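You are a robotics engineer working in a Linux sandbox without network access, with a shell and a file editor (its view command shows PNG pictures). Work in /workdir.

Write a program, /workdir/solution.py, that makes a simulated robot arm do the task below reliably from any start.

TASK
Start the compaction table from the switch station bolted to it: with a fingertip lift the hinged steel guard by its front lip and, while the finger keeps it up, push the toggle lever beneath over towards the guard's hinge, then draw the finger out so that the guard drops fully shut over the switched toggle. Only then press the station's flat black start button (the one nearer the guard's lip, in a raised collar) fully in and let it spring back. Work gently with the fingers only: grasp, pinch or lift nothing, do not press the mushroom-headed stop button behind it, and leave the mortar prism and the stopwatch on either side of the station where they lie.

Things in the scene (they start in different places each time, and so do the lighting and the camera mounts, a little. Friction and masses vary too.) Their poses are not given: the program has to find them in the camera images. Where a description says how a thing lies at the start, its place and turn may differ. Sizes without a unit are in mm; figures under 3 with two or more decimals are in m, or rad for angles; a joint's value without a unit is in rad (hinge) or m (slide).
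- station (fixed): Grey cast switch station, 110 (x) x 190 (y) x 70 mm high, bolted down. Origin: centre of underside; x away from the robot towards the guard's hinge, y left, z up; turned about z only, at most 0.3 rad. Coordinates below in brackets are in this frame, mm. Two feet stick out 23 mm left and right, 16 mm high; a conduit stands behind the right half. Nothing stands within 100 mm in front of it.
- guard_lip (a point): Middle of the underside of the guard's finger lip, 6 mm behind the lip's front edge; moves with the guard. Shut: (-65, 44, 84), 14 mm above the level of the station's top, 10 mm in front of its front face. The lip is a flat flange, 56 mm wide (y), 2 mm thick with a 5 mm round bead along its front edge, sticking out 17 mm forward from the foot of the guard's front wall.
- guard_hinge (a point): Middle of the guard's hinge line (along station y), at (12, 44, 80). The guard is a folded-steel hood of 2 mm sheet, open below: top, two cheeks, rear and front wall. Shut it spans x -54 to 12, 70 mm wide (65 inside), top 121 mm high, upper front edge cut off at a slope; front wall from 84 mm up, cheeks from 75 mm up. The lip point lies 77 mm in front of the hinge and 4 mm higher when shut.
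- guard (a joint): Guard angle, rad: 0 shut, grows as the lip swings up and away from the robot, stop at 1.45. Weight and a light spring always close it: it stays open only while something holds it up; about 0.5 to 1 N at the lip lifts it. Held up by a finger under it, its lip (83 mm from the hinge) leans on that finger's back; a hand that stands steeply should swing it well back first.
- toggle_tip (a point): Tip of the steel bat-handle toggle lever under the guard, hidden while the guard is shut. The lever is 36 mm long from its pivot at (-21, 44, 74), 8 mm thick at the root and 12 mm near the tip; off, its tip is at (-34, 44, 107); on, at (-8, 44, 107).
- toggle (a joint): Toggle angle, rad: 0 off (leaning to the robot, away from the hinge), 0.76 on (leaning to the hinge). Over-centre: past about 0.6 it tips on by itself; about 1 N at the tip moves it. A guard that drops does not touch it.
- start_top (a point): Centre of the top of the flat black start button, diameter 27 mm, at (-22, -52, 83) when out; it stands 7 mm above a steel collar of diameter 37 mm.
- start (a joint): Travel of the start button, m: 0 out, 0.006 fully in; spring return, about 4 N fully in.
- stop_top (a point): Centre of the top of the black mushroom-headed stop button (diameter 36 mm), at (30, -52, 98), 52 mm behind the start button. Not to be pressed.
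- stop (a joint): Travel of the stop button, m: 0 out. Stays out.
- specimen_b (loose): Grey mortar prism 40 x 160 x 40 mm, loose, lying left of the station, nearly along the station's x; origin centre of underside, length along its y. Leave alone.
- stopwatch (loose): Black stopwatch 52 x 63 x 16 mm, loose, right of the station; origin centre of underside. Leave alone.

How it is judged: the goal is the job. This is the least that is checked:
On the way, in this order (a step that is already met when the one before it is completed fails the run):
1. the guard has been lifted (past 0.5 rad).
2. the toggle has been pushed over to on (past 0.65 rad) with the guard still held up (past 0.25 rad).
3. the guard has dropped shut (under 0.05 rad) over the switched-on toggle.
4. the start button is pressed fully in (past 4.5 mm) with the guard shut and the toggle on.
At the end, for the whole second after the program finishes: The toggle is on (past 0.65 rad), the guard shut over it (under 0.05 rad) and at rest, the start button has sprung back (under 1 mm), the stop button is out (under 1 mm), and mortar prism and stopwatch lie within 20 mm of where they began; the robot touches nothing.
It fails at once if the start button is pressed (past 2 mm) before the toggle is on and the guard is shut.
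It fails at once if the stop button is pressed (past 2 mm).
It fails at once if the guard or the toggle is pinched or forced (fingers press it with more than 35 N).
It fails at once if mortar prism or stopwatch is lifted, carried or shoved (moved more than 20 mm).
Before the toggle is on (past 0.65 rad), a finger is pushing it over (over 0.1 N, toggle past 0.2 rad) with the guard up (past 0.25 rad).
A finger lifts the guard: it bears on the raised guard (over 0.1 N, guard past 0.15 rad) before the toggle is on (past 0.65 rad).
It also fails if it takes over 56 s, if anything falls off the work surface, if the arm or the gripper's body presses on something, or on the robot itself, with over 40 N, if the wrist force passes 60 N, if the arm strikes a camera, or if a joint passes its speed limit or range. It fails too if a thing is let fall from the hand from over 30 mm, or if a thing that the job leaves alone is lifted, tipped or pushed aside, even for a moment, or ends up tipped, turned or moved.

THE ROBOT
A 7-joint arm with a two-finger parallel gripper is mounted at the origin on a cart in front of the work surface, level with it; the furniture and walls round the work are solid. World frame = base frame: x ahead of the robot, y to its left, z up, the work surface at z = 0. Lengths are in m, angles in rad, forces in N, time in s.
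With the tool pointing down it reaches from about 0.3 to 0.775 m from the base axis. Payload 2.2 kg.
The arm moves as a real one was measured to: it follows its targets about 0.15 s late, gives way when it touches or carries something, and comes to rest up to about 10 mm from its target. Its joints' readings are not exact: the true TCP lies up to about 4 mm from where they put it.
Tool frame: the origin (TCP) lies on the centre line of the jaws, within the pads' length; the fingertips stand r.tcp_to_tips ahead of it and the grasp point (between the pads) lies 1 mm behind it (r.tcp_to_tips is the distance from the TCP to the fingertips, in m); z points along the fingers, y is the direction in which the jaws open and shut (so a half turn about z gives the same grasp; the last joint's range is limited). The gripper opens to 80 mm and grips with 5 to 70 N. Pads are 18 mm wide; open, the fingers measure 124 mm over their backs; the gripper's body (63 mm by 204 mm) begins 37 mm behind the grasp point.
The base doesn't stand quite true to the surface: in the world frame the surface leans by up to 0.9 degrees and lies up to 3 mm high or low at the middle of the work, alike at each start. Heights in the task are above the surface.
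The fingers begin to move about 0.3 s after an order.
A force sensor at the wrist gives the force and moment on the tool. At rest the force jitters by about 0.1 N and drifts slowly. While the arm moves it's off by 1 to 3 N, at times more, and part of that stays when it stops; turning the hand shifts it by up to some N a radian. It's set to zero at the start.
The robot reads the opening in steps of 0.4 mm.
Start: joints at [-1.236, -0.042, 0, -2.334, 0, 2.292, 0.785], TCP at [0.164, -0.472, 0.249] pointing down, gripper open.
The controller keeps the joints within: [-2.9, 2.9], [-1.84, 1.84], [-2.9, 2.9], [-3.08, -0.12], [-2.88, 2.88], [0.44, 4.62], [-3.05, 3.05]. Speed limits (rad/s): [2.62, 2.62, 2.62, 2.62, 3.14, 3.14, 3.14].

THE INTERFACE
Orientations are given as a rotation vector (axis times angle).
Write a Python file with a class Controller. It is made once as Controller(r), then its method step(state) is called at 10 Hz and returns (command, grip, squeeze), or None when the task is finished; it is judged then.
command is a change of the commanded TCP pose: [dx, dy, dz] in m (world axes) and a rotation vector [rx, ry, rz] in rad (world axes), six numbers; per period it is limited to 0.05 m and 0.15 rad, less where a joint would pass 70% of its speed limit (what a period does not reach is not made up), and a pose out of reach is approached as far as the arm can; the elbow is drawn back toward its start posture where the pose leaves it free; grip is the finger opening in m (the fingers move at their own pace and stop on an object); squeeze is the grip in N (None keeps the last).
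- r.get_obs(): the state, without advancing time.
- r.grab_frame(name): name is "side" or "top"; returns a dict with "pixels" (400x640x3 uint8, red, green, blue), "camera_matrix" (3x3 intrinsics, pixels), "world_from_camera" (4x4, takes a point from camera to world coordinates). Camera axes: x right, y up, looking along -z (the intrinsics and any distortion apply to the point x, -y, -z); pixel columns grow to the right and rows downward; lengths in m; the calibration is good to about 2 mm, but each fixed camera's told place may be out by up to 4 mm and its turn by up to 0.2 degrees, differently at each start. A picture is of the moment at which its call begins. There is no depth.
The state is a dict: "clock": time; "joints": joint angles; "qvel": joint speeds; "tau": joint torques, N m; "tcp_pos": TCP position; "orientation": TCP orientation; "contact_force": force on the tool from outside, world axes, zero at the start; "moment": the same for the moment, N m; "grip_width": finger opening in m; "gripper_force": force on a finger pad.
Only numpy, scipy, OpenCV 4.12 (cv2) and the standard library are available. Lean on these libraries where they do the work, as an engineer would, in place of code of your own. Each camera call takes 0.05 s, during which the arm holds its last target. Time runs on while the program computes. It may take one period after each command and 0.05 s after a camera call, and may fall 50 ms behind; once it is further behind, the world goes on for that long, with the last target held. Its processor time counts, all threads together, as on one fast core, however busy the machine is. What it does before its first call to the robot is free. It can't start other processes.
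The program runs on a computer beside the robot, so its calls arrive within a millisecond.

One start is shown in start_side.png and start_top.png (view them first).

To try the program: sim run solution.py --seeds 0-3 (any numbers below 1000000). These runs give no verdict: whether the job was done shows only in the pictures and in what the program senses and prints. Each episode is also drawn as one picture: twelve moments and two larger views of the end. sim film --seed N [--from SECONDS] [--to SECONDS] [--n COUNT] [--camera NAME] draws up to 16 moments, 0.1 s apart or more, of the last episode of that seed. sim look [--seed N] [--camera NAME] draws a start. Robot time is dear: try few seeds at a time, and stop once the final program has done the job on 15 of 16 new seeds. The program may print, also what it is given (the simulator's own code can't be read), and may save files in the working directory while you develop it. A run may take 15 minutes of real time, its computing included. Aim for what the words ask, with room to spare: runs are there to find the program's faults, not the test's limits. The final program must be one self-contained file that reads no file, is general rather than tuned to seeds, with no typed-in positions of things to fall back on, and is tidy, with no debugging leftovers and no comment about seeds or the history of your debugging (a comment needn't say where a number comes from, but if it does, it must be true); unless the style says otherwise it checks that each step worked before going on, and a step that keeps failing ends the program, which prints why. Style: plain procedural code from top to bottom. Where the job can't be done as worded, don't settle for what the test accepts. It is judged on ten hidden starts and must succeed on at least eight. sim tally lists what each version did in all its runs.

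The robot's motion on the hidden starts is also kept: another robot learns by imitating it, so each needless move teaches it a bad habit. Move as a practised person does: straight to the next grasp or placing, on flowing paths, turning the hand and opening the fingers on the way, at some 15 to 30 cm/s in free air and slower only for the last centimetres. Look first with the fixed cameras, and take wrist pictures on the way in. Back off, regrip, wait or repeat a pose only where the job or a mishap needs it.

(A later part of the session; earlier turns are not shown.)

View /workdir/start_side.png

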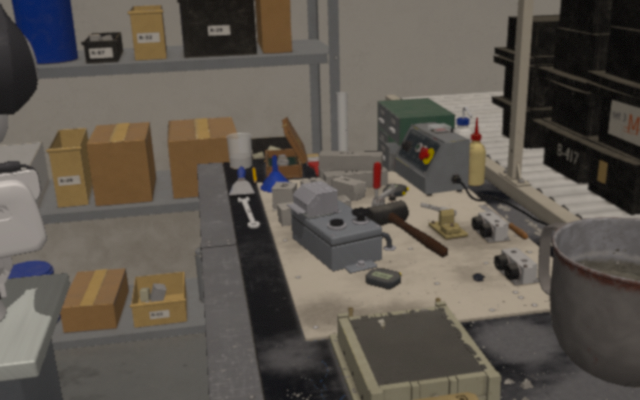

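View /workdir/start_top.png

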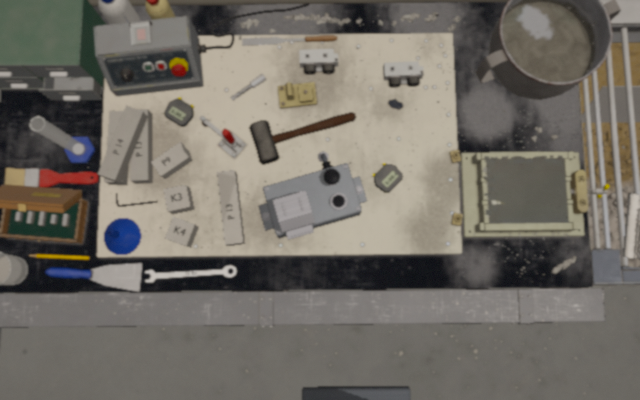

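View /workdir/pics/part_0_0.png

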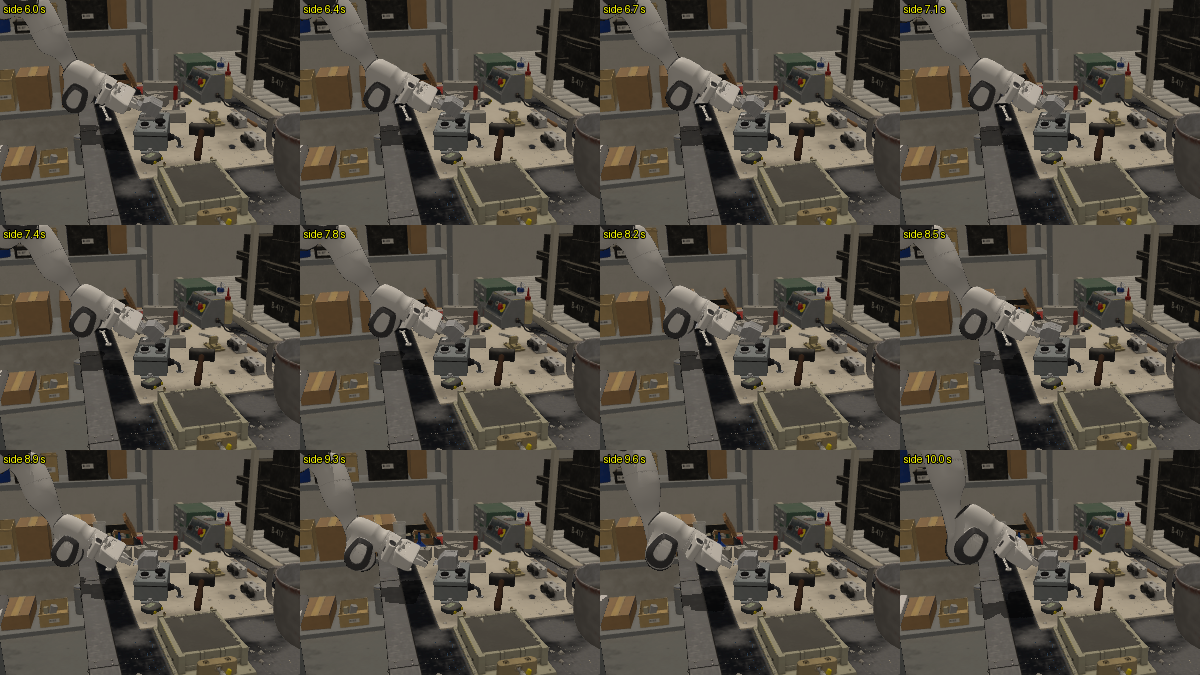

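```bash
cd /workdir; cat > solution.py <<'E'
"""Start the compaction table: lift the guard, push the toggle on, let the guard shut, press start.

The station is found by fitting its edges in both fixed cameras. On the way in, the hand is
fitted in the same cameras, which cancels their mounting errors and the arm's reading error.
The nearly closed fingers then work as one fingertip, and both pushes end on a felt stop.

A pose is (x, y, z, rotation vector) in the world, in m. A place is the fingertip's
(x, y, z in mm, yaw, pitch below level) in the station's frame. A waypoint is a place
followed by the speed there, in mm/s.
"""
from types import SimpleNamespace

import cv2
import numpy as np
from scipy.interpolate import CubicHermiteSpline, PchipInterpolator
from scipy.optimize import least_squares
from scipy.spatial.transform import Rotation

MM = 1e-3
PERIOD = 0.1
ATTEMPTS = 3
FINGER_GAP = 0.002
POSITION_GAIN, TURN_GAIN = 0.25, 0.15  # share of the tracking error made up each period
FULL_EDGE = 25.0                       # colour step that counts as a clear edge
MIN_MATCH = 0.5                        # least edge score of a believable fit

START_TOP = np.array([-22, -52, 83]) * MM
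HINGE = np.array([12, 44, 80]) * MM
STATION_MIDDLE = np.array([0, 0, 85]) * MM

# A shallow hand keeps the raised lip on the fingers' backs, clear of the gripper's body.
LIFT = (0.0, np.radians(30))
# Turning left for the button swings the wide body away from the guard.
PRESS = (0.3, np.radians(40))
HALF_TURNED = tuple(np.add(LIFT, PRESS) / 2)

LOOK = (-125, 44, 72, *LIFT, 80)
GUARD_UP = (-46, 44, 103, *LIFT, 40)
DRAWN_OUT = (-90, 36, 85, *LIFT, 80)
OVER_BUTTON = (-20, -50, 103, *PRESS, 45)
LIFT_PATH = [LOOK, (-92, 44, 67, *LIFT, 80), (-69, 44, 68, *LIFT, 40),
             (-61, 44, 80, *LIFT, 50), (-54, 44, 96, *LIFT, 55), GUARD_UP]
TOGGLE_PATH = [GUARD_UP, (-30, 44, 106, *LIFT, 28), (-22, 44, 106, *LIFT, 13), (-2, 44, 106, *LIFT, 13)]
DRAW_OUT_PATH = [(-42, 44, 104, *LIFT, 80), (-62, 44, 93, *LIFT, 80), (-79, 44, 84, *LIFT, 70), DRAWN_OUT]
BUTTON_PATH = [DRAWN_OUT, (-82, -12, 100, *HALF_TURNED, 150), (-46, -45, 109, *PRESS, 110), OVER_BUTTON]
PRESS_PATH = [OVER_BUTTON, (-18, -50, 93, *PRESS, 22), (-18, -50, 68, *PRESS, 18)]
LEAVE_PATH = [(-26, -51, 104, *PRESS, 110), (-48, -54, 138, *PRESS, 0)]

TOGGLE_ON_X = (-20, -8)   # fingertip x with the toggle on its far stop, mm
BUTTON_IN_Z = (80, 88)    # fingertip z with the button fully in, mm
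TOGGLE_FORCE, JAM_FORCE, BUTTON_FORCE = 4.0, 10.0, 7.5


class StepFailed(Exception):
    """A step of the job did not work."""


# ---- Edge models: rows of (point in m, unit tangent), built from sizes in mm ----

def line(a, b, spacing=4):
    a, b = np.array(a, float), np.array(b, float)
    length = np.linalg.norm(b - a)
    points = np.linspace(a, b, int(length / spacing) + 2)
    return np.hstack([points * MM, np.tile((b - a) / length, (len(points), 1))])


def arc(centre, radius, first=0, last=360):
    angles = np.radians(np.arange(first, last, 12))
    cos, sin, zero = np.cos(angles), np.sin(angles), np.zeros(len(angles))
    points = np.column_stack([cos, sin, zero]) * radius + centre
    return np.column_stack([points * MM, -sin, cos, zero])


BUTTON_RIM = arc((-22, -52, 83), 12.5, 20, 160)
GUARD_EDGES = np.vstack([
    line((-30, 9, 121), (8, 9, 121)), line((-30, 79, 121), (8, 79, 121)),
    line((12, 9, 95), (12, 9, 117)), line((-52, 9, 104), (-38, 9, 118))])
STATION_EDGES = {
    "top": np.vstack([
        arc((-22, -52, 83), 12.5), arc((30, -52, 94), 17.5, 50, 310),
        line((55, -30, 69), (55, 85, 69)), line((-55, -85, 69), (-55, 5, 69)),
        line((-45, -95, 69), (45, -95, 69)), line((-45, 95, 69), (45, 95, 69)),
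        line((-71, 20, 85), (-71, 68, 85)), line((12, 14, 121), (12, 74, 121)),
        line((-30, 9, 121), (8, 9, 121)), line((-30, 79, 121), (8, 79, 121))]),
    "side": np.vstack([
        GUARD_EDGES, BUTTON_RIM, arc((-22, -52, 77), 12.5, 200, 340),
        line((-48, -95, 69), (48, -95, 69)), line((-54, 9, 80), (-54, 9, 100)),
        line((55, -93, 8), (55, -93, 50)), line((-55, -93, 8), (-55, -93, 50))])}
# In the tool frame: the fingers and the body's front from above, the body's end from the side.
HAND_EDGES = {
    "top": np.vstack([edge for s in (-1, 1) for edge in (
        line((9, 16.5 * s, 4), (9, 16.5 * s, -6), 2), line((9, 8.5 * s, 4), (9, 8.5 * s, -10), 2),
        line((8, 11 * s, 7), (8, 13 * s, 7), 1), line((9, 19 * s, -13), (10, 26 * s, -25), 2),
        line((14, 34 * s, -38), (14, 80 * s, -38), 8))]),
    "side": np.vstack([
        line((-8, 96, -37), (10, 96, -37), 2), line((14, -70, -38), (14, 85, -38), 16),
        line((16, 100, -50), (21, 100, -95)), line((-17, 100, -50), (-20, 100, -95))])}


# ---- Seeing ----

def to_world(pose, points):
    return Rotation.from_rotvec(pose[3:]).apply(points) + pose[:3]


def to_local(pose, points):
    return Rotation.from_rotvec(pose[3:]).apply(points - pose[:3], inverse=True)


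def grab(r, name):
    frame = r.grab_frame(name)
    return {**frame, "image": frame["pixels"].astype(np.float32)}


def project(frame, points):
    view = frame["world_from_camera"]
    local = (points - view[:3, 3]) @ view[:3, :3] * [1, -1, -1]
    pixels = local @ frame["camera_matrix"].T
    return pixels[:, :2] / pixels[:, 2:]


def back_project(frame, pixel, height):
    view = frame["world_from_camera"]
    ray = view[:3, :3] @ (np.linalg.solve(frame["camera_matrix"], [*pixel, 1]) * [1, -1, -1])
    return view[:3, 3] + ray * (height - view[2, 3]) / ray[2]


def edge_profiles(frame, pose, edges, offsets):
    """Pixels and normals of the model's edges, and the colour step at offsets along each normal."""
    pixels = project(frame, to_world(pose, edges[:, :3]))
    along = project(frame, to_world(pose, edges[:, :3] + MM * edges[:, 3:])) - pixels
    normals = along[:, ::-1] * [1, -1] / np.linalg.norm(along, axis=1, keepdims=True)
    colours = []
    for side in (0.7, -0.7):
        spots = pixels[:, None] + normals[:, None] * (offsets + side)[:, None]
        colours.append(cv2.remap(frame["image"], spots.astype(np.float32), None, cv2.INTER_CUBIC))
    return pixels, normals, np.linalg.norm(colours[0] - colours[1], axis=2)


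def edge_score(frame, pose, edges, slack=0.0):
    """From 0 to 1: how much of the model lies on clear edges, give or take slack pixels."""
    strength = edge_profiles(frame, pose, edges, np.unique([-slack, 0, slack]))[2].max(axis=1)
    return np.minimum(strength / FULL_EDGE, 1).mean()


def fit_edges(frame, pose, edges, free):
    """Refine the free components of a pose so that the model lies on the picture's edges."""
    pose = pose.copy()
    for reach in (2.0, 1.5):
        offsets = np.linspace(-reach, reach, 31)
        pixels, normals, strength = edge_profiles(frame, pose, edges, offsets)
        peak = offsets[strength.argmax(axis=1)]
        weights = np.minimum(strength.max(axis=1) / FULL_EDGE, 1) * (abs(peak) < reach)
        found = pixels + normals * peak[:, None]

        def misfit(values):
            pose[free] = values
            return weights * np.sum((project(frame, to_world(pose, edges[:, :3])) - found) * normals, axis=1)

        pose[free] = least_squares(misfit, pose[free], loss="soft_l1", f_scale=0.3, ftol=1e-4).x
    return pose


def search_and_fit(frame, pose, edges, axes, span):
    """Find the model within span of a pose along two world axes."""
    shifts = np.arange(-span, span + MM, 2 * MM)
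    first, second = np.eye(6)[axes]
    trials = [pose + a * first + b * second for a in shifts for b in shifts]
    return fit_edges(frame, max(trials, key=lambda trial: edge_score(frame, trial, edges)), edges, axes)


def station_guesses(top):
    """Station poses that put the start button on a dark disc in a bright ring."""
    grey = np.log(cv2.cvtColor(top["image"], cv2.COLOR_RGB2GRAY) + 10)
    pixel_size = (top["world_from_camera"][2, 3] - START_TOP[2]) / top["camera_matrix"][0, 0]
    radius = np.hypot(*np.mgrid[-14:15, -14:15]) * pixel_size
    disc, ring = radius < 0.010, (radius > 0.016) & (radius < 0.020)
    contrast = cv2.erode(grey, ring.astype(np.uint8)) - cv2.dilate(grey, disc.astype(np.uint8))
    rows, columns = np.nonzero((contrast == cv2.dilate(contrast, np.ones((9, 9)))) & (contrast > 0.05))
    guesses = []
    for i in np.argsort(-contrast[rows, columns])[:6]:
        button = back_project(top, (columns[i], rows[i]), START_TOP[2])
        for yaw in np.linspace(-0.36, 0.36, 25):
            guesses.append(np.r_[button - Rotation.from_euler("z", yaw).apply(START_TOP), 0, 0, yaw])
    return guesses


def find_station(r):
    """The station's pose as each camera sees it."""
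    for _ in range(ATTEMPTS):
        top, side = grab(r, "top"), grab(r, "side")
        guesses = station_guesses(top)
        if not guesses:
            continue
        best = max(guesses, key=lambda guess: edge_score(top, guess, STATION_EDGES["top"], 0.7))
        seen = {"top": fit_edges(top, best, STATION_EDGES["top"], [0, 1, 5])}
        seen["side"] = search_and_fit(side, seen["top"], STATION_EDGES["side"], [0, 2], 0.020)
        if all(edge_score(frame, seen[name], STATION_EDGES[name]) > MIN_MATCH
               for name, frame in (("top", top), ("side", side))):
            return seen
    raise StepFailed("the station was not found in the pictures")


def station_from_hand(r, seen):
    """The station's pose in the arm's own readings: each camera's error is taken from where it
    sees the hand, and the two corrected lines of sight are crossed."""
    for _ in range(ATTEMPTS):
        rows, values, scores = [], [], []
        for name, axes in (("top", [0, 1]), ("side", [0, 2])):
            state = r.get_obs()
            frame = grab(r, name)
            reported = np.r_[state["tcp_pos"], state["orientation"]]
            hand = search_and_fit(frame, reported, HAND_EDGES[name], axes, 0.012)
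            ray = to_world(seen[name], STATION_MIDDLE) - frame["world_from_camera"][:3, 3]
            across = np.eye(3) - np.outer(ray, ray) / (ray @ ray)
            rows.append(across)
            values.append(across @ (seen[name] - hand + reported)[:3])
            scores.append(edge_score(frame, hand, HAND_EDGES[name]))
        origin, misfit = np.linalg.lstsq(np.vstack(rows), np.hstack(values), rcond=None)[:2]
        if min(scores) > MIN_MATCH and np.sqrt(misfit[0]) < 5 * MM:
            return np.r_[origin, seen["top"][3:]]
    raise StepFailed("the two cameras do not agree on where the hand is")


def guard_angle(r, seen):
    """The guard's angle in the side camera."""
    frame = grab(r, "side")
    angles = np.arange(0, 1.45, 0.02)
    scores = []
    for angle in angles:
        swing = Rotation.from_euler("y", angle)
        edges = np.hstack([swing.apply(GUARD_EDGES[:, :3] - HINGE) + HINGE, swing.apply(GUARD_EDGES[:, 3:])])
        scores.append(np.sqrt(edge_profiles(frame, seen["side"], edges, np.zeros(1))[2]).mean())
    return angles[np.argmax(scores)]


def button_travel(r, seen):
    """How far the start button stands in, from its far rim in the side camera."""
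    frame = grab(r, "side")
    travels = np.arange(0, 7) * MM
    steps = [edge_profiles(frame, seen["side"] - travel * np.eye(6)[2], BUTTON_RIM, np.zeros(1))[2].mean()
             for travel in travels]
    return travels[np.argmax(steps)]


# ---- Moving: generators that yield one command per period ----

def fingertip(r, station):
    """Where the fingertip is in the station's frame, in mm."""
    state = r.get_obs()
    tcp = np.r_[state["tcp_pos"], state["orientation"]]
    return to_local(station, to_world(tcp, [0, 0, r.tcp_to_tips])) / MM


def start_tracking(r, station):
    """What is remembered between commands: the last target, the last three wanted poses and
    the trim that makes up for the arm's sag and friction."""
    state = r.get_obs()
    here = state["tcp_pos"], Rotation.from_rotvec(state["orientation"])
    return SimpleNamespace(station=station, target=here, wanted=[here] * 3, trim=np.zeros(6))


def command_for(r, arm, place):
    """The command that sends the fingertip to a place."""
    state = r.get_obs()
    rotation = Rotation.from_euler("ZYX", [arm.station[5] + place[3], place[4] - np.pi / 2, np.pi])
    position = to_world(arm.station, place[:3] * MM) - rotation.apply([0, 0, r.tcp_to_tips])
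    # The arm runs late, so it is compared with what was wanted a little earlier.
    due_position = 0.3 * arm.wanted[0][0] + 0.7 * arm.wanted[1][0]
    due_rotation = arm.wanted[1][1]
    arm.trim = arm.trim + np.r_[
        POSITION_GAIN * (due_position - state["tcp_pos"]),
        TURN_GAIN * (due_rotation * Rotation.from_rotvec(state["orientation"]).inv()).as_rotvec()]
    arm.wanted = arm.wanted[1:] + [(position, rotation)]
    previous = arm.target
    arm.target = position + arm.trim[:3], Rotation.from_rotvec(arm.trim[3:]) * rotation
    change = np.r_[arm.target[0] - previous[0], (arm.target[1] * previous[1].inv()).as_rotvec()]
    return change, FINGER_GAP, None


def follow(r, arm, waypoints, stop=lambda: False):
    """Run smoothly through the waypoints. Returns True if stop() ended the move early."""
    waypoints = np.array(waypoints, float)
    lengths = np.linalg.norm(np.diff(waypoints[:, :3], axis=0), axis=1)
    distances, speeds = np.r_[0, np.cumsum(lengths)], waypoints[:, 5]
    times = np.r_[0, np.cumsum(2 * lengths / (speeds[:-1] + speeds[1:]))]
    path = PchipInterpolator(distances, waypoints[:, :5])
    progress = CubicHermiteSpline(times, distances, speeds)
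    for time in np.linspace(0, times[-1], round(times[-1] / PERIOD) + 1)[1:]:
        yield command_for(r, arm, path(progress(time)))
        if stop():
            return True
    return False


def push(r, arm, waypoints, direction, force_limit):
    """Follow the waypoints until the force against a station direction passes force_limit(tip).
    Returns whether it did, and the waypoint at which the fingertip then stands."""
    against = -Rotation.from_rotvec(arm.station[3:]).apply(direction)
    free_trim = arm.trim
    forces = [r.get_obs()["contact_force"] @ against]

    def resisted():
        forces.append(r.get_obs()["contact_force"] @ against)
        return forces[-1] - np.median(forces[:3]) > force_limit(fingertip(r, arm.station))

    stopped = yield from follow(r, arm, waypoints, resisted)
    # Forget the lead built up against the stop, so that the next move unloads it at once.
    arm.trim, arm.wanted = free_trim, start_tracking(r, arm.station).wanted
    return stopped, (*fingertip(r, arm.station), *waypoints[-1][3:5], 30)


def ease(u, first, last):
    v = np.clip((u - first) / (last - first), 0, 1)
    return v * v * (3 - 2 * v)


def approach_path(r, station):
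    """A curve round the base to the front of the guard. The hand tilts while it still points
    away from the base, where the straightening wrist does not swing the elbow, and then turns."""
    start = to_world(station, fingertip(r, station) * MM)
    away = start + 0.46 * np.array([-start[1], start[0], 0]) / np.hypot(*start[:2])
    corner, end = to_world(station, np.array([(-175, 15, 85), LOOK[:3]]) * MM)
    u = np.linspace(0, 1, 21)
    points = CubicHermiteSpline([0, 1], [start, end], [3 * (away - start), 3 * (end - corner)])(u)
    yaw = (np.arctan2(points[:, 1], points[:, 0]) - station[5]) * (1 - ease(u, 0.5, 0.95))
    pitch = np.pi / 2 + (LIFT[1] - np.pi / 2) * ease(u, -0.02, 0.7)
    speed = np.interp(u, [0, 0.05, 0.1, 0.6, 0.85, 1], [0, 240, 280, 280, 150, LOOK[5]])
    return np.column_stack([to_local(station, points) / MM, yaw, pitch, speed])


# ---- The job ----

def switch_toggle_on(r, arm, seen):
    """Lift the guard, push the toggle over to its stop and draw the finger out."""
    for attempt in range(ATTEMPTS):
        if attempt:
            yield from follow(r, arm, [DRAWN_OUT, (*LOOK[:5], 0)])
        arm.station = station_from_hand(r, seen)
        yield from follow(r, arm, LIFT_PATH)
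        if guard_angle(r, seen) < 0.3:
            trouble = "the guard did not rise"
            yield from follow(r, arm, [GUARD_UP, *DRAW_OUT_PATH[1:]])
            continue
        stopped, here = yield from push(r, arm, TOGGLE_PATH, [1, 0, 0],
                                        lambda tip: TOGGLE_FORCE if tip[0] > TOGGLE_ON_X[0] else JAM_FORCE)
        yield from follow(r, arm, [here] + [point for point in DRAW_OUT_PATH if point[0] < here[0]])
        if stopped and TOGGLE_ON_X[0] < here[0] < TOGGLE_ON_X[1]:
            return
        trouble = f"the toggle's stop was not felt in its place (fingertip at x = {here[0]:.0f} mm)"
    raise StepFailed(trouble)


def confirm_guard_shut(r, arm, seen):
    for _ in range(ATTEMPTS):
        if guard_angle(r, seen) < 0.05:
            return
        for _ in range(2):
            yield command_for(r, arm, np.array(DRAWN_OUT[:5]))
    raise StepFailed("the guard did not drop shut")


def press_start(r, arm):
    """Press the start button to its stop and lift the hand clear."""
    yield from follow(r, arm, BUTTON_PATH)
    for _ in range(ATTEMPTS):
        stopped, here = yield from push(r, arm, PRESS_PATH, [0, 0, -1], lambda tip: BUTTON_FORCE)
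        if stopped and BUTTON_IN_Z[0] < here[2] < BUTTON_IN_Z[1]:
            yield from follow(r, arm, [here, *LEAVE_PATH])
            return
        yield from follow(r, arm, [here, OVER_BUTTON])
    raise StepFailed(f"the start button's stop was not felt in its place (fingertip at z = {here[2]:.0f} mm)")


def job(r):
    seen = find_station(r)
    station = seen["top"].copy()
    station[2] = seen["side"][2]
    arm = start_tracking(r, station)
    yield from follow(r, arm, approach_path(r, station))
    yield from switch_toggle_on(r, arm, seen)
    yield from confirm_guard_shut(r, arm, seen)
    yield from press_start(r, arm)
    if button_travel(r, seen) > 3 * MM:
        raise StepFailed("the start button was not seen to spring back")
    print("Done: toggle on, guard shut, start pressed and released.")


class Controller:
    def __init__(self, r):
        self.commands = job(r)

    def step(self, state):
        try:
            return next(self.commands, None)
        except StepFailed as failure:
            print("Stopped:", failure)
            return None
E
cat > tail.py <<'E'

import pickle,time as _t
class Proxy:
    def __init__(s,r): s.r=r;s.tcp_to_tips=r.tcp_to_tips;s.fr=[];s.arm=None;s.seen=None
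    def get_obs(s): return s.r.get_obs()
    def grab_frame(s,n):
        o=s.r.get_obs();f=s.r.grab_frame(n);s.fr.append((n,o,f));return f
_C=Controller
_cf,_ga,_bt,_sh,_push=command_for,guard_angle,button_travel,station_from_hand,push
def command_for(r,arm,place):
    r.arm=arm;r.place=place;return _cf(r,arm,place)
def guard_angle(r,seen):
    a=_ga(r,seen);print('guard',round(a,2),end='; ');return a
def button_travel(r,seen):
    a=_bt(r,seen);print('button',a,end='; ');return a
def station_from_hand(r,seen):
    r.seen=seen;a=_sh(r,seen);print('station',a.round(4).tolist(),((a-seen['top'])[:3]*1e3).round(1),len(r.fr),end='; ');return a
def push(r,*a):
    o=yield from _push(r,*a);print('push',o[0],np.round(o[1][:3],1),'guard',round(_ga(r,r.seen),2) if 0 else '',end='; ');return o
class Controller(_C):
    def __init__(s,r):
        s.p=Proxy(r);s.log=[];super().__init__(s.p)
    def step(s,st):
        c=super().step(st)
        a=s.p.arm
        if a: s.log.append((st,s.p.place.copy(),a.station.copy(),c))
        if c is None: pickle.dump((s.log,s.p.fr,{'seen':s.p.seen}),open('data/r%d.pkl'%_t.time_ns(),'wb'))
        return c
E
cat solution.py tail.py > dev.py; sim run dev.py --seeds 4-5;sim run dev.py --seeds 10; python3 show.py -1 | cut -c1-150; python3 fr.py -1 -2 -3
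```

View /workdir/T.png

```text
seed 4: ran (13.15 s)
  peaks (forces smoothed over 0.04 s; joint_speed as a share of its limit): {'wrist_N': 10.1, 'joint_speed': 0.62}
  printed:
    station [0.6476, 0.0934, 0.0082, 0.0, 0.0, 0.2673] [ 5.2 -2.8  8.2] 4; guard 0.44; push True [-14.2  43.6 105.9] guard ; guard 0.0; push True [-13.6 -50.4  84. ] guard ; button 0.0; Done: toggle on, guard shut, start pressed and released.
seed 5: ran (13.05 s)
  peaks (forces smoothed over 0.04 s; joint_speed as a share of its limit): {'wrist_N': 13.64, 'joint_speed': 0.66}
  printed:
    station [0.6473, 0.0993, 0.0076, 0.0, 0.0, -0.0968] [ 0.9 -0.9  7.6] 4; guard 0.42; push True [-15.4  43.1 105.2] guard ; guard 0.0; push True [-17.3 -47.9  85.1] guard ; button 0.0; Done: toggle on, guard shut, start pressed and released.
seed 4 drawn, picture: /workdir/pics/film_23_4.png
seed 5 drawn, picture: /workdir/pics/film_23_5.png
2 run
seed 10: ran (12.75 s)
  peaks (forces smoothed over 0.04 s; joint_speed as a share of its limit): {'wrist_N': 13.64, 'joint_speed': 0.51}
  printed:
    station [0.6625, 0.0611, 0.0075, 0.0, 0.0, -0.2752] [-0.2 -2.   7.5] 4; guard 0.4; push True [-16.3  42.8 104.6] guard ; guard 0.0; push True [-18.2 -47.9  85.7] guard ; button 0.0; Done: toggle on, guard shut, start pressed and released.
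seed 10 drawn, picture: /workdir/pics/film_24_10.png
1 run
[0.6625, 0.0611, 0.0075, 0.0, 0.0, -0.2752]
0.00 [-333.2 -648.4  229.7] [-335.  -649.7  229.7] [-55.1  90.1   0. ] F [ 0.  0.  0.] q -1.24 -0.04 0.00 -2.34 0.00 2.29 0.79 [ 1.8  1.3 -0. ]
0.20 [-327.7 -644.5  229.6] [-335.  -649.6  229.7] [-55.1  90.1  -0. ] F [ 0.1 -0.  -0.2] q -1.24 -0.04 0.00 -2.34 -0.00 2.29 0.79 [ 5.5  3.9 -0. ]
0.30 [-318.6 -637.9  229.5] [-334.7 -649.5  229.7] [-55.   90.1  -0. ] F [-0.7 -0.4 -0.1] q -1.24 -0.04 0.00 -2.34 -0.00 2.29 0.79 [ 9.3  6.8 -0.1]
0.40 [-306.2 -628.4  229.3] [-331.8 -647.4  229.7] [-54.6  90.1  -0. ] F [-0.9 -1.1  0.1] q -1.23 -0.04 0.01 -2.34 0.00 2.29 0.79 [13.  10.  -0.3]
0.50 [-290.6 -615.8  228.9] [-324.2 -641.9  229.6] [-53.5  90.1  -0. ] F [ 0.  -0.7  1.8] q -1.22 -0.04 0.02 -2.34 0.00 2.29 0.79 [16.3 13.2 -0.4]
0.60 [-272.4 -600.   228.2] [-312.3 -632.4  229.4] [-51.8  90.2  -0.1] F [-0.6 -0.5  0.7] q -1.21 -0.04 0.03 -2.34 0.00 2.29 0.79 [18.6 16.2 -0.7]
0.70 [-253.4 -582.   226.9] [-296.7 -620.   228.9] [-49.5  90.   -0.1] F [ 1.3  0.2 -1.2] q -1.19 -0.04 0.05 -2.34 0.00 2.30 0.79 [19.2 18.2 -1.3]
0.80 [-234.2 -562.   225.1] [-278.2 -605.   228.1] [-46.7  89.4  -0.2] F [-1.4 -0.7 -1.7] q -1.16 -0.04 0.07 -2.35 -0.00 2.31 0.79 [19.  20.3 -1.7]
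0.90 [-215.8 -540.6  222.9] [-258.  -587.8  226.4] [-43.7  88.4  -0.2] F [-0.4  0.4 -0.2] q -1.13 -0.04 0.10 -2.35 0.00 2.34 0.79 [17.9 21.7 -2.1]
1.00 [-198.6 -518.2  220.2] [-237.6 -568.6  223.7] [-40.5  87.   -0.3] F [ 1.3 -0.8 -1. ] q -1.10 -0.04 0.12 -2.37 0.00 2.38 0.79 [16.2 22.7 -2.3]
1.10 [-182.8 -494.9  216.9] [-217.8 -548.   220.4] [-37.3  85.3  -0.3] F [ 1.4 -0.5 -0.6] q -1.07 -0.04 0.14 -2.39 0.00 2.43 0.79 [14.6 23.7 -2.5]
1.20 [-168.4 -470.8  213.2] [-199.5 -526.   216.9] [-34.1  83.1  -0.3] F [ 0.3  0.7 -0.9] q -1.04 -0.05 0.17 -2.42 0.00 2.49 0.79 [12.8 24.5 -2.8]
1.30 [-155.5 -445.8  208.9] [-183.2 -502.6  213.9] [-31.1  80.6  -0.3] F [ 2.7  0.3  0.9] q -1.00 -0.05 0.19 -2.45 0.01 2.56 0.79 [11.4 25.2 -3.4]
1.40 [-144.2 -420.3  204.3] [-168.9 -478.   211. ] [-28.2  77.7  -0.2] F [-0.3 -1.2 -0.4] q -0.97 -0.06 0.21 -2.49 0.01 2.64 0.79 [ 9.8 25.6 -4. ]
1.50 [-134.5 -394.2  199.1] [-156.5 -452.4  207.8] [-25.   74.5  -0.1] F [ 1.4 -0.7 -0.2] q -0.93 -0.07 0.23 -2.53 0.03 2.73 0.78 [ 8.5 25.9 -4.8]
1.60 [-126.3 -367.6  193.5] [-146.1 -426.3  204.1] [-21.8  71.    0. ] F [ 0.2 -1.1 -0.1] q -0.89 -0.07 0.25 -2.57 0.04 2.84 0.76 [ 7.2 26.1 -5.4]
1.70 [-119.7 -340.7  187.5] [-138.2 -399.9  200.7] [-18.4  67.3   0.1] F [ 1.4 -1.   1.4] q -0.84 -0.07 0.26 -2.62 0.07 2.95 0.74 [ 6.3 26.3 -6.3]
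1.80 [-114.6 -313.5  181.2] [-132.5 -373.   198.6] [-15.1  63.4   0.2] F [ 0.9  0.4  1.1] q -0.78 -0.07 0.26 -2.67 0.13 3.07 0.68 [ 5.6 26.4 -7.5]
1.90 [-110.9 -286.3  174.5] [-129.1 -351.7  196.8] [-11.8  60.   -0.5] F [ 0.1  2.4 -1. ] q -0.67 -0.06 0.20 -2.71 0.12 3.17 0.68 [ 5.  27.8 -8.9]
2.00 [-108.5 -258.9  167.5] [-125.7 -334.3  193.5] [-8.6 56.6 -1.3] F [-0.2 -1.2 -0.5] q -0.54 -0.03 0.09 -2.74 0.05 3.29 0.71 [  4.4  30.2 -10. ]
2.10 [-107.6 -231.5  160.2] [-121.7 -308.7  186.2] [-5.1 52.9 -1.7] F [ 0.8 -0.6 -0.5] q -0.44 0.01 0.03 -2.76 0.02 3.42 0.74 [  3.   30.6 -10.1]
2.20 [-107.5 -204.2  152.7] [-117.7 -277.6  176.8] [-1.6 49.3 -1.7] F [ 2.1 -2.  -0.3] q -0.38 0.08 0.03 -2.78 0.01 3.57 0.74 [ 1.9 29.6 -9.7]
2.30 [-108.6 -177.   145. ] [-114.5 -247.   166.7] [ 1.8 45.6 -1.8] F [ 2.3 -1.9 -1. ] q -0.33 0.16 0.04 -2.78 0.01 3.72 0.74 [ 0.3 28.7 -9.2]
2.40 [-110.6 -149.8  137. ] [-113.9 -217.   156.5] [ 4.8 42.1 -1.4] F [ 0.9  0.2 -0.5] q -0.29 0.25 0.06 -2.77 0.01 3.86 0.74 [-0.6 28.  -8.7]
2.50 [-113.5 -123.1  128.9] [-113.4 -187.9  147.3] [ 7.3 38.8 -0.8] F [ 2.1  0.3  1.5] q -0.25 0.33 0.08 -2.76 0.01 3.98 0.74 [-1.7 27.2 -8.4]
2.60 [-116.7  -98.1  121.2] [-112.9 -159.6  138.6] [ 9.9 35.7 -0.3] F [ 2.  -0.6  0.4] q -0.21 0.41 0.10 -2.73 0.01 4.09 0.73 [-2.7 25.4 -7.8]
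2.70 [-120.2  -74.9  113.8] [-113.1 -132.5  129.9] [ 12.   33.1   0.1] F [ 1.2 -0.2 -0.3] q -0.17 0.49 0.11 -2.70 0.02 4.18 0.73 [-3.4 23.5 -7.1]
2.80 [-123.6  -53.6  106.8] [-114.1 -107.   121. ] [ 13.3  31.1   0.3] F [ 0.2  0.9 -1.4] q -0.13 0.56 0.13 -2.66 0.06 4.24 0.71 [-3.9 21.8 -6.3]
2.90 [-126.8  -34.1  100.3] [-116.   -82.4  112.4] [ 13.7  29.8   0.3] F [ 2.1 -0.  -1.4] q -0.07 0.61 0.15 -2.62 0.12 4.29 0.70 [-4.  19.9 -5.6]
3.00 [-129.5  -16.3   94.2] [-118.7  -59.   104.9] [ 13.2  29.1   0.2] F [ 1.6  1.1 -1.1] q -0.01 0.66 0.16 -2.58 0.21 4.31 0.70 [-3.8 17.9 -5.1]
3.10 [-131.7   -0.3   88.6] [-121.8  -37.6   99.1] [ 11.9  28.8   0.3] F [ 0.7 -1.1 -0.4] q 0.06 0.69 0.18 -2.55 0.30 4.32 0.70 [-3.2 15.8 -4.8]
3.20 [-132.6   14.    83.5] [-125.2  -18.5   95.2] [  9.8  28.6   0.3] F [ 0.9 -1.4 -0.5] q 0.13 0.71 0.18 -2.51 0.41 4.32 0.70 [-1.8 13.9 -4.9]
3.30 [-132.8   26.6   78.8] [-128.9   -2.1   92.6] [  7.3  28.1   0.4] F [-0.6 -0.3 -0.8] q 0.20 0.73 0.19 -2.47 0.53 4.32 0.70 [-0.6 12.1 -5.2]
3.40 [-130.5   37.1   74.8] [-132.8   12.5   89.5] [  4.5  27.8   0.6] F [ 1.5 -0.3 -0.5] q 0.27 0.75 0.19 -2.42 0.64 4.32 0.69 [ 2.4 10.  -5.1]
3.50 [-125.   44.   72.] [-135.4   25.3   84.2] [  1.9  28.    0.9] F [-0.3 -0.5 -0.3] q 0.33 0.78 0.18 -2.37 0.73 4.31 0.69 [ 6.3  6.3 -3.8]
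3.60 [-117.2   44.    70.1] [-135.    37.6   81.7] [  0.1  28.3   0.9] F [ 0.5 -0.1 -0.6] q 0.39 0.80 0.16 -2.32 0.81 4.28 0.68 [ 7.8 -4.2 -4.5]
3.80 [-109.4   44.    68.5] [-124.9   47.3   75.1] [-1.5 28.2  0.6] F [ 1.  -0.5  1. ] q 0.46 0.83 0.11 -2.24 0.87 4.24 0.67 [ 7.3 -0.9 -1.2]
3.90 [-101.6   44.    67.5] [-119.5   44.2   72.3] [-1.  28.2 -0.3] F [ 0.4 -0.1  0.5] q 0.47 0.84 0.09 -2.23 0.88 4.22 0.67 [ 7.8  0.1 -1.2]
4.00 [-93.8  44.   67. ] [-111.5   37.7   69.3] [-0.3 28.5 -1.6] F [ 1.1 -0.  -0.9] q 0.48 0.85 0.06 -2.22 0.88 4.20 0.67 [ 7.8  1.5 -0.5]
4.10 [-85.9  44.   67.1] [-102.8   34.5   67.9] [ 0.1 28.8 -2.3] F [ 1.2  0.4 -1. ] q 0.49 0.85 0.03 -2.20 0.88 4.17 0.67 [ 7.6  2.3  0. ]
4.20 [-78.7  44.   67.3] [-95.1  35.4  67.8] [ 0.3 29.1 -2.5] F [ 0.6 -0.2 -0.1] q 0.51 0.85 -0.00 -2.19 0.88 4.14 0.67 [ 7.   2.1  0.1]
4.30 [-73.1  44.   67.6] [-88.2  38.3  68.3] [ 0.4 29.3 -2.3] F [ 0.  -0.2  0.8] q 0.53 0.85 -0.03 -2.17 0.88 4.11 0.68 [ 5.6  1.4  0. ]
4.40 [-69.3  44.   68. ] [-81.5  41.3  68.7] [ 0.3 29.5 -1.9] F [ 0.7 -0.5  0.3] q 0.55 0.86 -0.06 -2.15 0.87 4.08 0.68 [ 3.9  0.6  0. ]
4.50 [-66.6  44.   69.5] [-75.3  43.2  68.8] [ 0.3 29.6 -1.6] F [ 0.1 -1.2 -0.2] q 0.57 0.86 -0.08 -2.14 0.87 4.05 0.69 [ 2.8  0.2  1.2]
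4.60 [-64.2  44.   73.4] [-70.2  44.   68.6] [ 0.3 29.7 -1.4] F [ 1.9 -1.5 -0.2] q 0.58 0.87 -0.11 -2.13 0.86 4.04 0.71 [ 2.4 -0.   3.7]
4.70 [-61.8  44.   78.3] [-66.5  44.3  68.7] [ 0.3 29.6 -1.2] F [ 0.7 -1.4 -0.8] q 0.60 0.87 -0.13 -2.12 0.85 4.02 0.72 [ 2.1 -0.1  5. ]
4.80 [-59.6  44.   82.9] [-63.5  44.5  70.4] [ 0.3 29.4 -1. ] F [ 0.9 -0.8 -0.1] q 0.61 0.87 -0.15 -2.12 0.84 4.01 0.73 [ 1.8 -0.2  5. ]
4.90 [-57.8  44.   87.8] [-60.9  44.8  72.7] [ 0.4 29.2 -1. ] F [-1.5 -0.6 -0.3] q 0.63 0.87 -0.17 -2.12 0.83 4.00 0.74 [ 1.4 -0.2  6. ]
5.00 [-55.9  44.   92.7] [-58.8  45.1  75.3] [ 0.5 28.9 -1.1] F [-1.1 -0.9 -0.4] q 0.64 0.87 -0.19 -2.12 0.83 4.00 0.75 [ 1.6 -0.3  6.5]
5.10 [-53.2  44.   97.1] [-56.1  45.5  79.4] [ 0.6 28.5 -1.1] F [-0.5 -1.4 -1.6] q 0.66 0.87 -0.21 -2.12 0.83 3.99 0.76 [ 2.1 -0.4  6.1]
5.20 [-49.6  44.  100.4] [-52.5  46.2  85.7] [ 0.6 28.3 -0.9] F [-1.3 -0.4 -1. ] q 0.67 0.86 -0.23 -2.12 0.83 3.97 0.77 [ 2.6 -0.6  4.8]
5.30 [-46.  44. 103.] [-48.5  46.9  93.1] [ 0.3 28.2 -0.6] F [ 0.7 -1.7  0.1] q 0.69 0.85 -0.25 -2.12 0.83 3.96 0.77 [ 2.3 -0.7  3.3]
5.40 [-42.2  44.  104.1] [-44.9  47.3  99.7] [ 0.1 28.3 -0.3] F [ 1.3 -0.4 -0.6] q 0.70 0.83 -0.27 -2.12 0.82 3.94 0.77 [ 2.  -0.8  0.5]
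5.55 [-38.7  44.  105. ] [-41.5  47.  105.6] [ 0.  28.8 -0.1] F [ 0.6 -0.2 -0.5] q 0.71 0.82 -0.29 -2.13 0.82 3.91 0.77 [ 2.2 -0.7  0.1]
5.65 [-35.3  44.  105.6] [-40.8  46.4 106.1] [ 0.  29.2 -0. ] F [ 0.3 -0.2 -0.2] q 0.72 0.82 -0.30 -2.13 0.81 3.90 0.78 [ 2.7 -0.6  0. ]
5.75 [-32.2  44.  105.9] [-39.8  45.3 105.7] [ 0.1 29.5 -0.1] F [ 0.3 -0.2 -0.6] q 0.72 0.82 -0.31 -2.13 0.81 3.89 0.79 [ 3.1 -0.3  0.1]
5.85 [-29.4  44.  106. ] [-38.   44.4 105.8] [ 0.1 29.7 -0. ] F [-0.6  0.3  0.3] q 0.73 0.82 -0.32 -2.13 0.80 3.88 0.79 [ 3.3 -0.1 -0. ]
5.95 [-26.9  44.  106. ] [-36.4  44.4 106.6] [  0.2  29.8   0. ] F [-0.8  0.8  0.5] q 0.73 0.81 -0.33 -2.13 0.79 3.87 0.80 [ 3.3 -0.1 -0.2]
6.05 [-24.7  44.  106. ] [-34.7  44.  107.1] [  0.2  30.    0.1] F [-0.8  1.   0.8] q 0.74 0.82 -0.34 -2.13 0.78 3.86 0.81 [ 3.3  0.  -0.3]
6.15 [-23.  44. 106.] [-32.7  43.3 107.6] [  0.2  30.2   0.1] F [-0.6 -0.2  0.5] q 0.74 0.82 -0.35 -2.13 0.77 3.85 0.82 [ 3.   0.2 -0.4]
6.25 [-21.6  44.  106. ] [-30.3  42.8 108.2] [  0.1  30.5   0.2] F [ 0.1  0.5  0.3] q 0.75 0.82 -0.36 -2.13 0.77 3.83 0.83 [ 2.6  0.3 -0.6]
6.35 [-20.3  44.  106. ] [-27.7  42.3 108.6] [-0.1 30.8  0.4] F [ 0.1  0.2 -0.5] q 0.75 0.81 -0.37 -2.13 0.76 3.82 0.83 [ 2.4  0.4 -0.7]
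6.45 [-19.  44. 106.] [-25.5  41.7 108.9] [-0.3 31.   0.5] F [ 0.1 -0.2  0.6] q 0.76 0.82 -0.38 -2.12 0.76 3.81 0.84 [ 2.2  0.6 -0.7]
6.55 [-17.6  44.  106. ] [-23.5  41.5 108.9] [-0.5 31.2  0.6] F [-0.3 -0.5  0.3] q 0.76 0.82 -0.39 -2.12 0.76 3.80 0.84 [ 2.   0.6 -0.8]
6.65 [-16.3  44.  106. ] [-21.5  41.5 108.5] [-0.5 31.1  0.6] F [ 0.2 -0.7 -0.4] q 0.76 0.82 -0.40 -2.11 0.75 3.79 0.85 [ 1.8  0.6 -0.7]
6.75 [-15.  44. 106.] [-19.8  41.8 107. ] [-0.5 31.1  0.5] F [ 0.2 -0.3 -0.2] q 0.77 0.83 -0.41 -2.11 0.75 3.79 0.86 [ 1.7  0.5 -0.3]
6.85 [-13.7  44.  106. ] [-18.1  42.3 105.5] [-0.4 31.   0.4] F [-0.  -0.7  0.2] q 0.77 0.84 -0.42 -2.10 0.75 3.79 0.86 [ 1.6  0.4  0.1]
6.95 [-20.   43.1 104.6] [-16.3  42.8 104.6] [-0.3 30.7  0.3] F [-9.1 -2.1  4.1] q 0.78 0.85 -0.42 -2.09 0.75 3.78 0.87 [-11.2  -2.    5.3]
7.05 [-24.7  43.4 104.5] [-16.3  43.  104.8] [-0.3 30.6  0.2] F [-4.5 -3.   0.6] q 0.79 0.86 -0.43 -2.09 0.75 3.78 0.88 [-4.7  0.3 -0.1]
7.15 [-30.4  43.7 104.4] [-17.1  43.5 105.2] [-0.3 30.5  0.2] F [ 1.8 -0.9 -1.6] q 0.80 0.86 -0.44 -2.09 0.75 3.78 0.89 [-6.1  0.2 -0.3]
7.25 [-36.9  43.9 104.2] [-19.3  44.9 105.1] [-0.3 30.5  0.3] F [ 1.7 -1.7 -0.9] q 0.81 0.86 -0.45 -2.10 0.75 3.78 0.89 [-7.5 -0.1 -0.4]
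7.35 [-44.1  44.  103.7] [-23.8  46.2 103.2] [-0.1 30.7  0.2] F [ 1.1 -0.9 -0.1] q 0.82 0.86 -0.45 -2.11 0.75 3.78 0.90 [-8.4 -0.6 -0.2]
7.45 [-51.1  44.  100.4] [-30.   47.3 100.9] [ 0.2 30.8 -0. ] F [ 0.8 -0.1 -1.3] q 0.84 0.86 -0.46 -2.13 0.75 3.79 0.91 [-8.3 -0.8 -2.5]
7.55 [-58.   44.   95.5] [-37.5  47.7  99.5] [ 0.5 30.7 -0.2] F [ 0.9 -0.8 -0.2] q 0.85 0.86 -0.46 -2.15 0.75 3.80 0.93 [-8.  -0.9 -3.8]
7.65 [-64.9  44.   91.2] [-45.9  47.4  97.8] [ 0.7 30.6 -0.4] F [ 1.7 -0.6 -0.4] q 0.87 0.85 -0.46 -2.17 0.75 3.82 0.94 [-7.7 -0.8 -3.4]
7.75 [-71.7  44.   86.7] [-54.5  46.2  95.1] [ 0.8 30.5 -0.5] F [ 1.7 -1.4  0.4] q 0.88 0.85 -0.46 -2.19 0.75 3.83 0.96 [-7.2 -0.5 -4.1]
7.85 [-78.   44.   84.1] [-62.6  44.7  92. ] [ 0.8 30.5 -0.6] F [ 1.1 -0.7 -0.1] q 0.89 0.85 -0.46 -2.22 0.75 3.85 0.97 [-6.4 -0.2 -2.5]
7.95 [-83.9  42.   84.1] [-70.4  43.4  89.1] [ 0.8 30.6 -0.6] F [ 0.5 -1.6 -0. ] q 0.90 0.85 -0.46 -2.24 0.75 3.86 0.99 [-5.7 -1.9 -0.3]
8.05 [-90.  36.  85.] [-77.5  42.9  86.7] [ 0.8 30.6 -0.5] F [ 0.8 -1.  -0.5] q 0.92 0.85 -0.46 -2.25 0.75 3.87 1.00 [-5.7 -5.7  0.4]
8.15 [-89.7  26.9  88. ] [-83.6  42.2  85.4] [ 0.7 30.5 -0.4] F [ 0.2  1.1 -0.2] q 0.93 0.85 -0.46 -2.27 0.75 3.88 1.01 [ 1.4 -8.9  2.8]
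8.30 [-88.7  16.6  91.2] [-90.9  36.4  84.2] [ 0.5 30.  -0.5] F [ 0.1 -0.1  0.3] q 0.93 0.85 -0.46 -2.30 0.75 3.91 1.03 [  1.8 -10.1   3.5]
8.40 [-86.8   5.5  94.7] [-92.   31.1  85.3] [ 1.2 29.9 -1. ] F [-0.4  0.3 -0.3] q 0.93 0.85 -0.47 -2.32 0.72 3.92 1.05 [  2.6 -11.7   4.1]
8.50 [-83.9  -6.   98.2] [-89.5  23.   88.6] [ 2.8 30.  -1.7] F [ 1.7 -0.3 -0.8] q 0.92 0.83 -0.48 -2.34 0.66 3.93 1.07 [  3.2 -12.6   4.1]
8.60 [-79.5 -17.5 101.6] [-84.7  10.4  92.3] [ 4.8 30.8 -2.4] F [-0.  -0.5  1.2] q 0.88 0.81 -0.50 -2.37 0.56 3.94 1.09 [  3.9 -12.3   3.9]
8.70 [-70.9 -28.5 104.9] [-79.5  -4.2  95.9] [ 7.1 32.1 -2.7] F [-0.2 -0.8  0.5] q 0.82 0.77 -0.50 -2.41 0.44 3.95 1.11 [  7.5 -10.9   3.9]
8.80 [-60.3 -37.4 107.5] [-74.8 -18.2  99.3] [ 9.5 33.9 -2.7] F [ 0.4 -1.9 -2.3] q 0.75 0.73 -0.50 -2.44 0.30 3.95 1.12 [ 9.3 -8.2  3.1]
8.90 [-50.  -43.5 108.9] [-69.2 -30.4 104.7] [12.4 35.4 -2.3] F [-1.5 -0.6 -1.1] q 0.67 0.69 -0.50 -2.46 0.15 3.95 1.12 [ 9.5 -4.9  1.3]
9.00 [-40.9 -46.6 108.6] [-63.  -40.7 109.5] [15.  36.9 -1.6] F [ 0.1  0.   0.1] q 0.58 0.65 -0.49 -2.46 -0.00 3.94 1.13 [ 9.1 -1.7 -0.9]
9.10 [-32.5 -48.6 106.9] [-57.5 -49.1 112.4] [16.8 38.6 -0.7] F [ 0.9 -1.6 -0. ] q 0.48 0.61 -0.46 -2.45 -0.13 3.91 1.13 [ 9.5 -0.2 -2.7]
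9.20 [-25.5 -49.7 104.8] [-51.1 -52.7 115. ] [ 17.5  39.6   0.2] F [ 0.7 -1.3 -0.3] q 0.41 0.59 -0.43 -2.44 -0.20 3.88 1.13 [ 8.9  0.7 -3.7]
9.30 [-20. -50. 103.] [-44.2 -51.4 115.3] [ 17.5  40.2   1.1] F [ 1.5 -1.3 -0.6] q 0.36 0.58 -0.39 -2.41 -0.24 3.85 1.13 [ 7.7  0.6 -3.8]
9.40 [-18.9 -50.   99.1] [-37.9 -48.1 114.3] [ 16.9  40.8   1.9] F [ 0.5 -1.1  0.2] q 0.33 0.58 -0.36 -2.39 -0.24 3.83 1.13 [ 3.6 -0.3 -6.2]
9.50 [-18.2 -50.   95.8] [-31.8 -45.5 112.9] [ 16.6  41.1   2.2] F [ 1.1 -1.4  0.4] q 0.30 0.59 -0.33 -2.36 -0.24 3.81 1.12 [ 3.2 -1.  -5.6]
9.60 [-18.  -50.   93.3] [-27.1 -44.9 108.7] [ 16.8  41.3   2.1] F [ 1.1 -0.2  0.5] q 0.28 0.60 -0.31 -2.34 -0.24 3.80 1.11 [ 2.1 -1.2 -4.7]
9.70 [-18.  -50.   91.2] [-24.3 -45.8 101.3] [ 17.1  41.6   1.9] F [ 0.4 -0.7 -0.3] q 0.26 0.62 -0.29 -2.33 -0.24 3.80 1.10 [ 1.4 -1.  -3.3]
9.80 [-18.  -50.   89.1] [-21.7 -47.5  93.8] [ 17.3  41.9   1.5] F [ 0.5 -2.1  0. ] q 0.24 0.64 -0.28 -2.31 -0.23 3.80 1.09 [ 0.8 -0.6 -2.1]
9.90 [-18.  -50.   87.1] [-19.6 -47.9  88.7] [ 17.4  42.    1.2] F [-1.3 -0.4  1.9] q 0.23 0.66 -0.26 -2.30 -0.22 3.80 1.07 [ 0.3 -0.5 -1.3]
10.00 [-18. -50.  85.] [-18.8 -47.8  86.7] [ 17.4  42.    1. ] F [-3.1 -0.9  2.9] q 0.22 0.66 -0.25 -2.30 -0.20 3.80 1.06 [ 0.1 -0.5 -1.3]
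10.10 [-18. -50.  83.] [-18.5 -47.8  86.5] [ 17.4  41.8   0.8] F [-3.5 -0.9  3.5] q 0.22 0.66 -0.24 -2.30 -0.18 3.80 1.04 [ 0.1 -0.5 -1.8]
10.20 [-18.  -50.   81.1] [-18.3 -47.9  86.2] [ 17.4  41.5   0.7] F [-3.9 -0.8  4. ] q 0.21 0.66 -0.23 -2.30 -0.17 3.81 1.02 [ 0.  -0.5 -2.2]
10.30 [-18.  -50.   79.1] [-18.2 -47.9  85.9] [ 17.4  41.1   0.7] F [-6.5 -1.4  7.1] q 0.20 0.67 -0.22 -2.30 -0.15 3.82 1.01 [ 0.  -0.5 -2.5]
10.40 [-19.8 -48.7  89.9] [-18.2 -47.9  85.7] [ 17.4  40.7   0.7] F [-7.9 -1.4  9. ] q 0.20 0.67 -0.21 -2.30 -0.14 3.83 1.00 [-11.6   8.   17.8]
10.50 [-22.6 -49.9  96.8] [-18.4 -47.7  85.7] [ 17.4  40.2   0.7] F [-7.2 -3.6  9.4] q 0.19 0.67 -0.20 -2.30 -0.13 3.84 0.98 [-2.8 -1.3  6.9]
10.60 [-27.  -51.2 105.9] [-18.4 -46.7  87.4] [ 17.   40.1   1.2] F [ 0.3 -3.9  1.2] q 0.17 0.67 -0.18 -2.30 -0.13 3.84 0.98 [-4.6 -1.7  9.5]
10.70 [-31.8 -52.2 114.7] [-18.  -44.6  93.5] [ 16.6  39.7   1.9] F [ 0.6 -0.9 -0.8] q 0.16 0.66 -0.16 -2.30 -0.13 3.84 0.97 [-5.8 -2.2  9.1]
10.80 [-36.4 -53.  122. ] [-19.8 -42.7 100.8] [ 16.6  39.5   2.3] F [ 1.1 -0.4  0.4] q 0.15 0.63 -0.15 -2.32 -0.13 3.84 0.96 [-6.  -2.7  7.9]
10.90 [-40.3 -53.5 127.9] [-23.8 -42.9 109.7] [ 16.7  39.4   2.3] F [ 0.8  0.2 -0.6] q 0.14 0.60 -0.14 -2.34 -0.13 3.83 0.96 [-5.6 -2.7  6.5]
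11.00 [-43.6 -53.8 132.4] [-29.3 -45.  118.9] [ 17.   39.4   2.1] F [ 0.8  1.1 -1.5] q 0.14 0.57 -0.14 -2.37 -0.13 3.82 0.95 [-4.7 -2.2  4.7]
11.10 [-46.  -53.9 135.5] [-35.8 -47.7 126.8] [ 17.3  39.6   1.8] F [ 0.5 -0.1  1.1] q 0.14 0.53 -0.14 -2.40 -0.13 3.82 0.94 [-3.3 -1.5  3. ]
11.20 [-47.5 -54.  137.4] [-42.1 -50.6 132.9] [ 17.4  39.9   1.5] F [ 0.6 -0.5  0.2] q 0.14 0.50 -0.14 -2.43 -0.12 3.81 0.93 [-1.6 -0.8  1.4]
11.30 [-48. -54. 138.] [-47.4 -52.9 136.9] [ 17.4  40.1   1.2] F [ 1.2 -1.  -0.1] q 0.14 0.48 -0.14 -2.45 -0.11 3.80 0.92 [ 0.  -0.2  0. ]
11.40 [-48. -54. 138.] [-51.1 -54.4 139.1] [ 17.4  40.4   1. ] F [ 0.6 -0.4  0.2] q 0.14 0.46 -0.13 -2.47 -0.10 3.80 0.90 None
Traceback (most recent call last):
  File "/workdir/fr.py", line 10, in <module>
    cc=project(F,to_world(arm['seen'][n],[-.03,0,.1])).astype(int)-[53,53]
       ~~~~~~~^^^^^^^^^^^^^^^^^^^^^^^^^^^^^^^^^^^^^^^^
  File "/workdir/solution.py", line 119, in project
    return pixels[:, :2] / pixels[:, 2:]
           ~~~~~~^^^^^^^
IndexError: too many indices for array: array is 1-dimensional, but 2 were indexed
```

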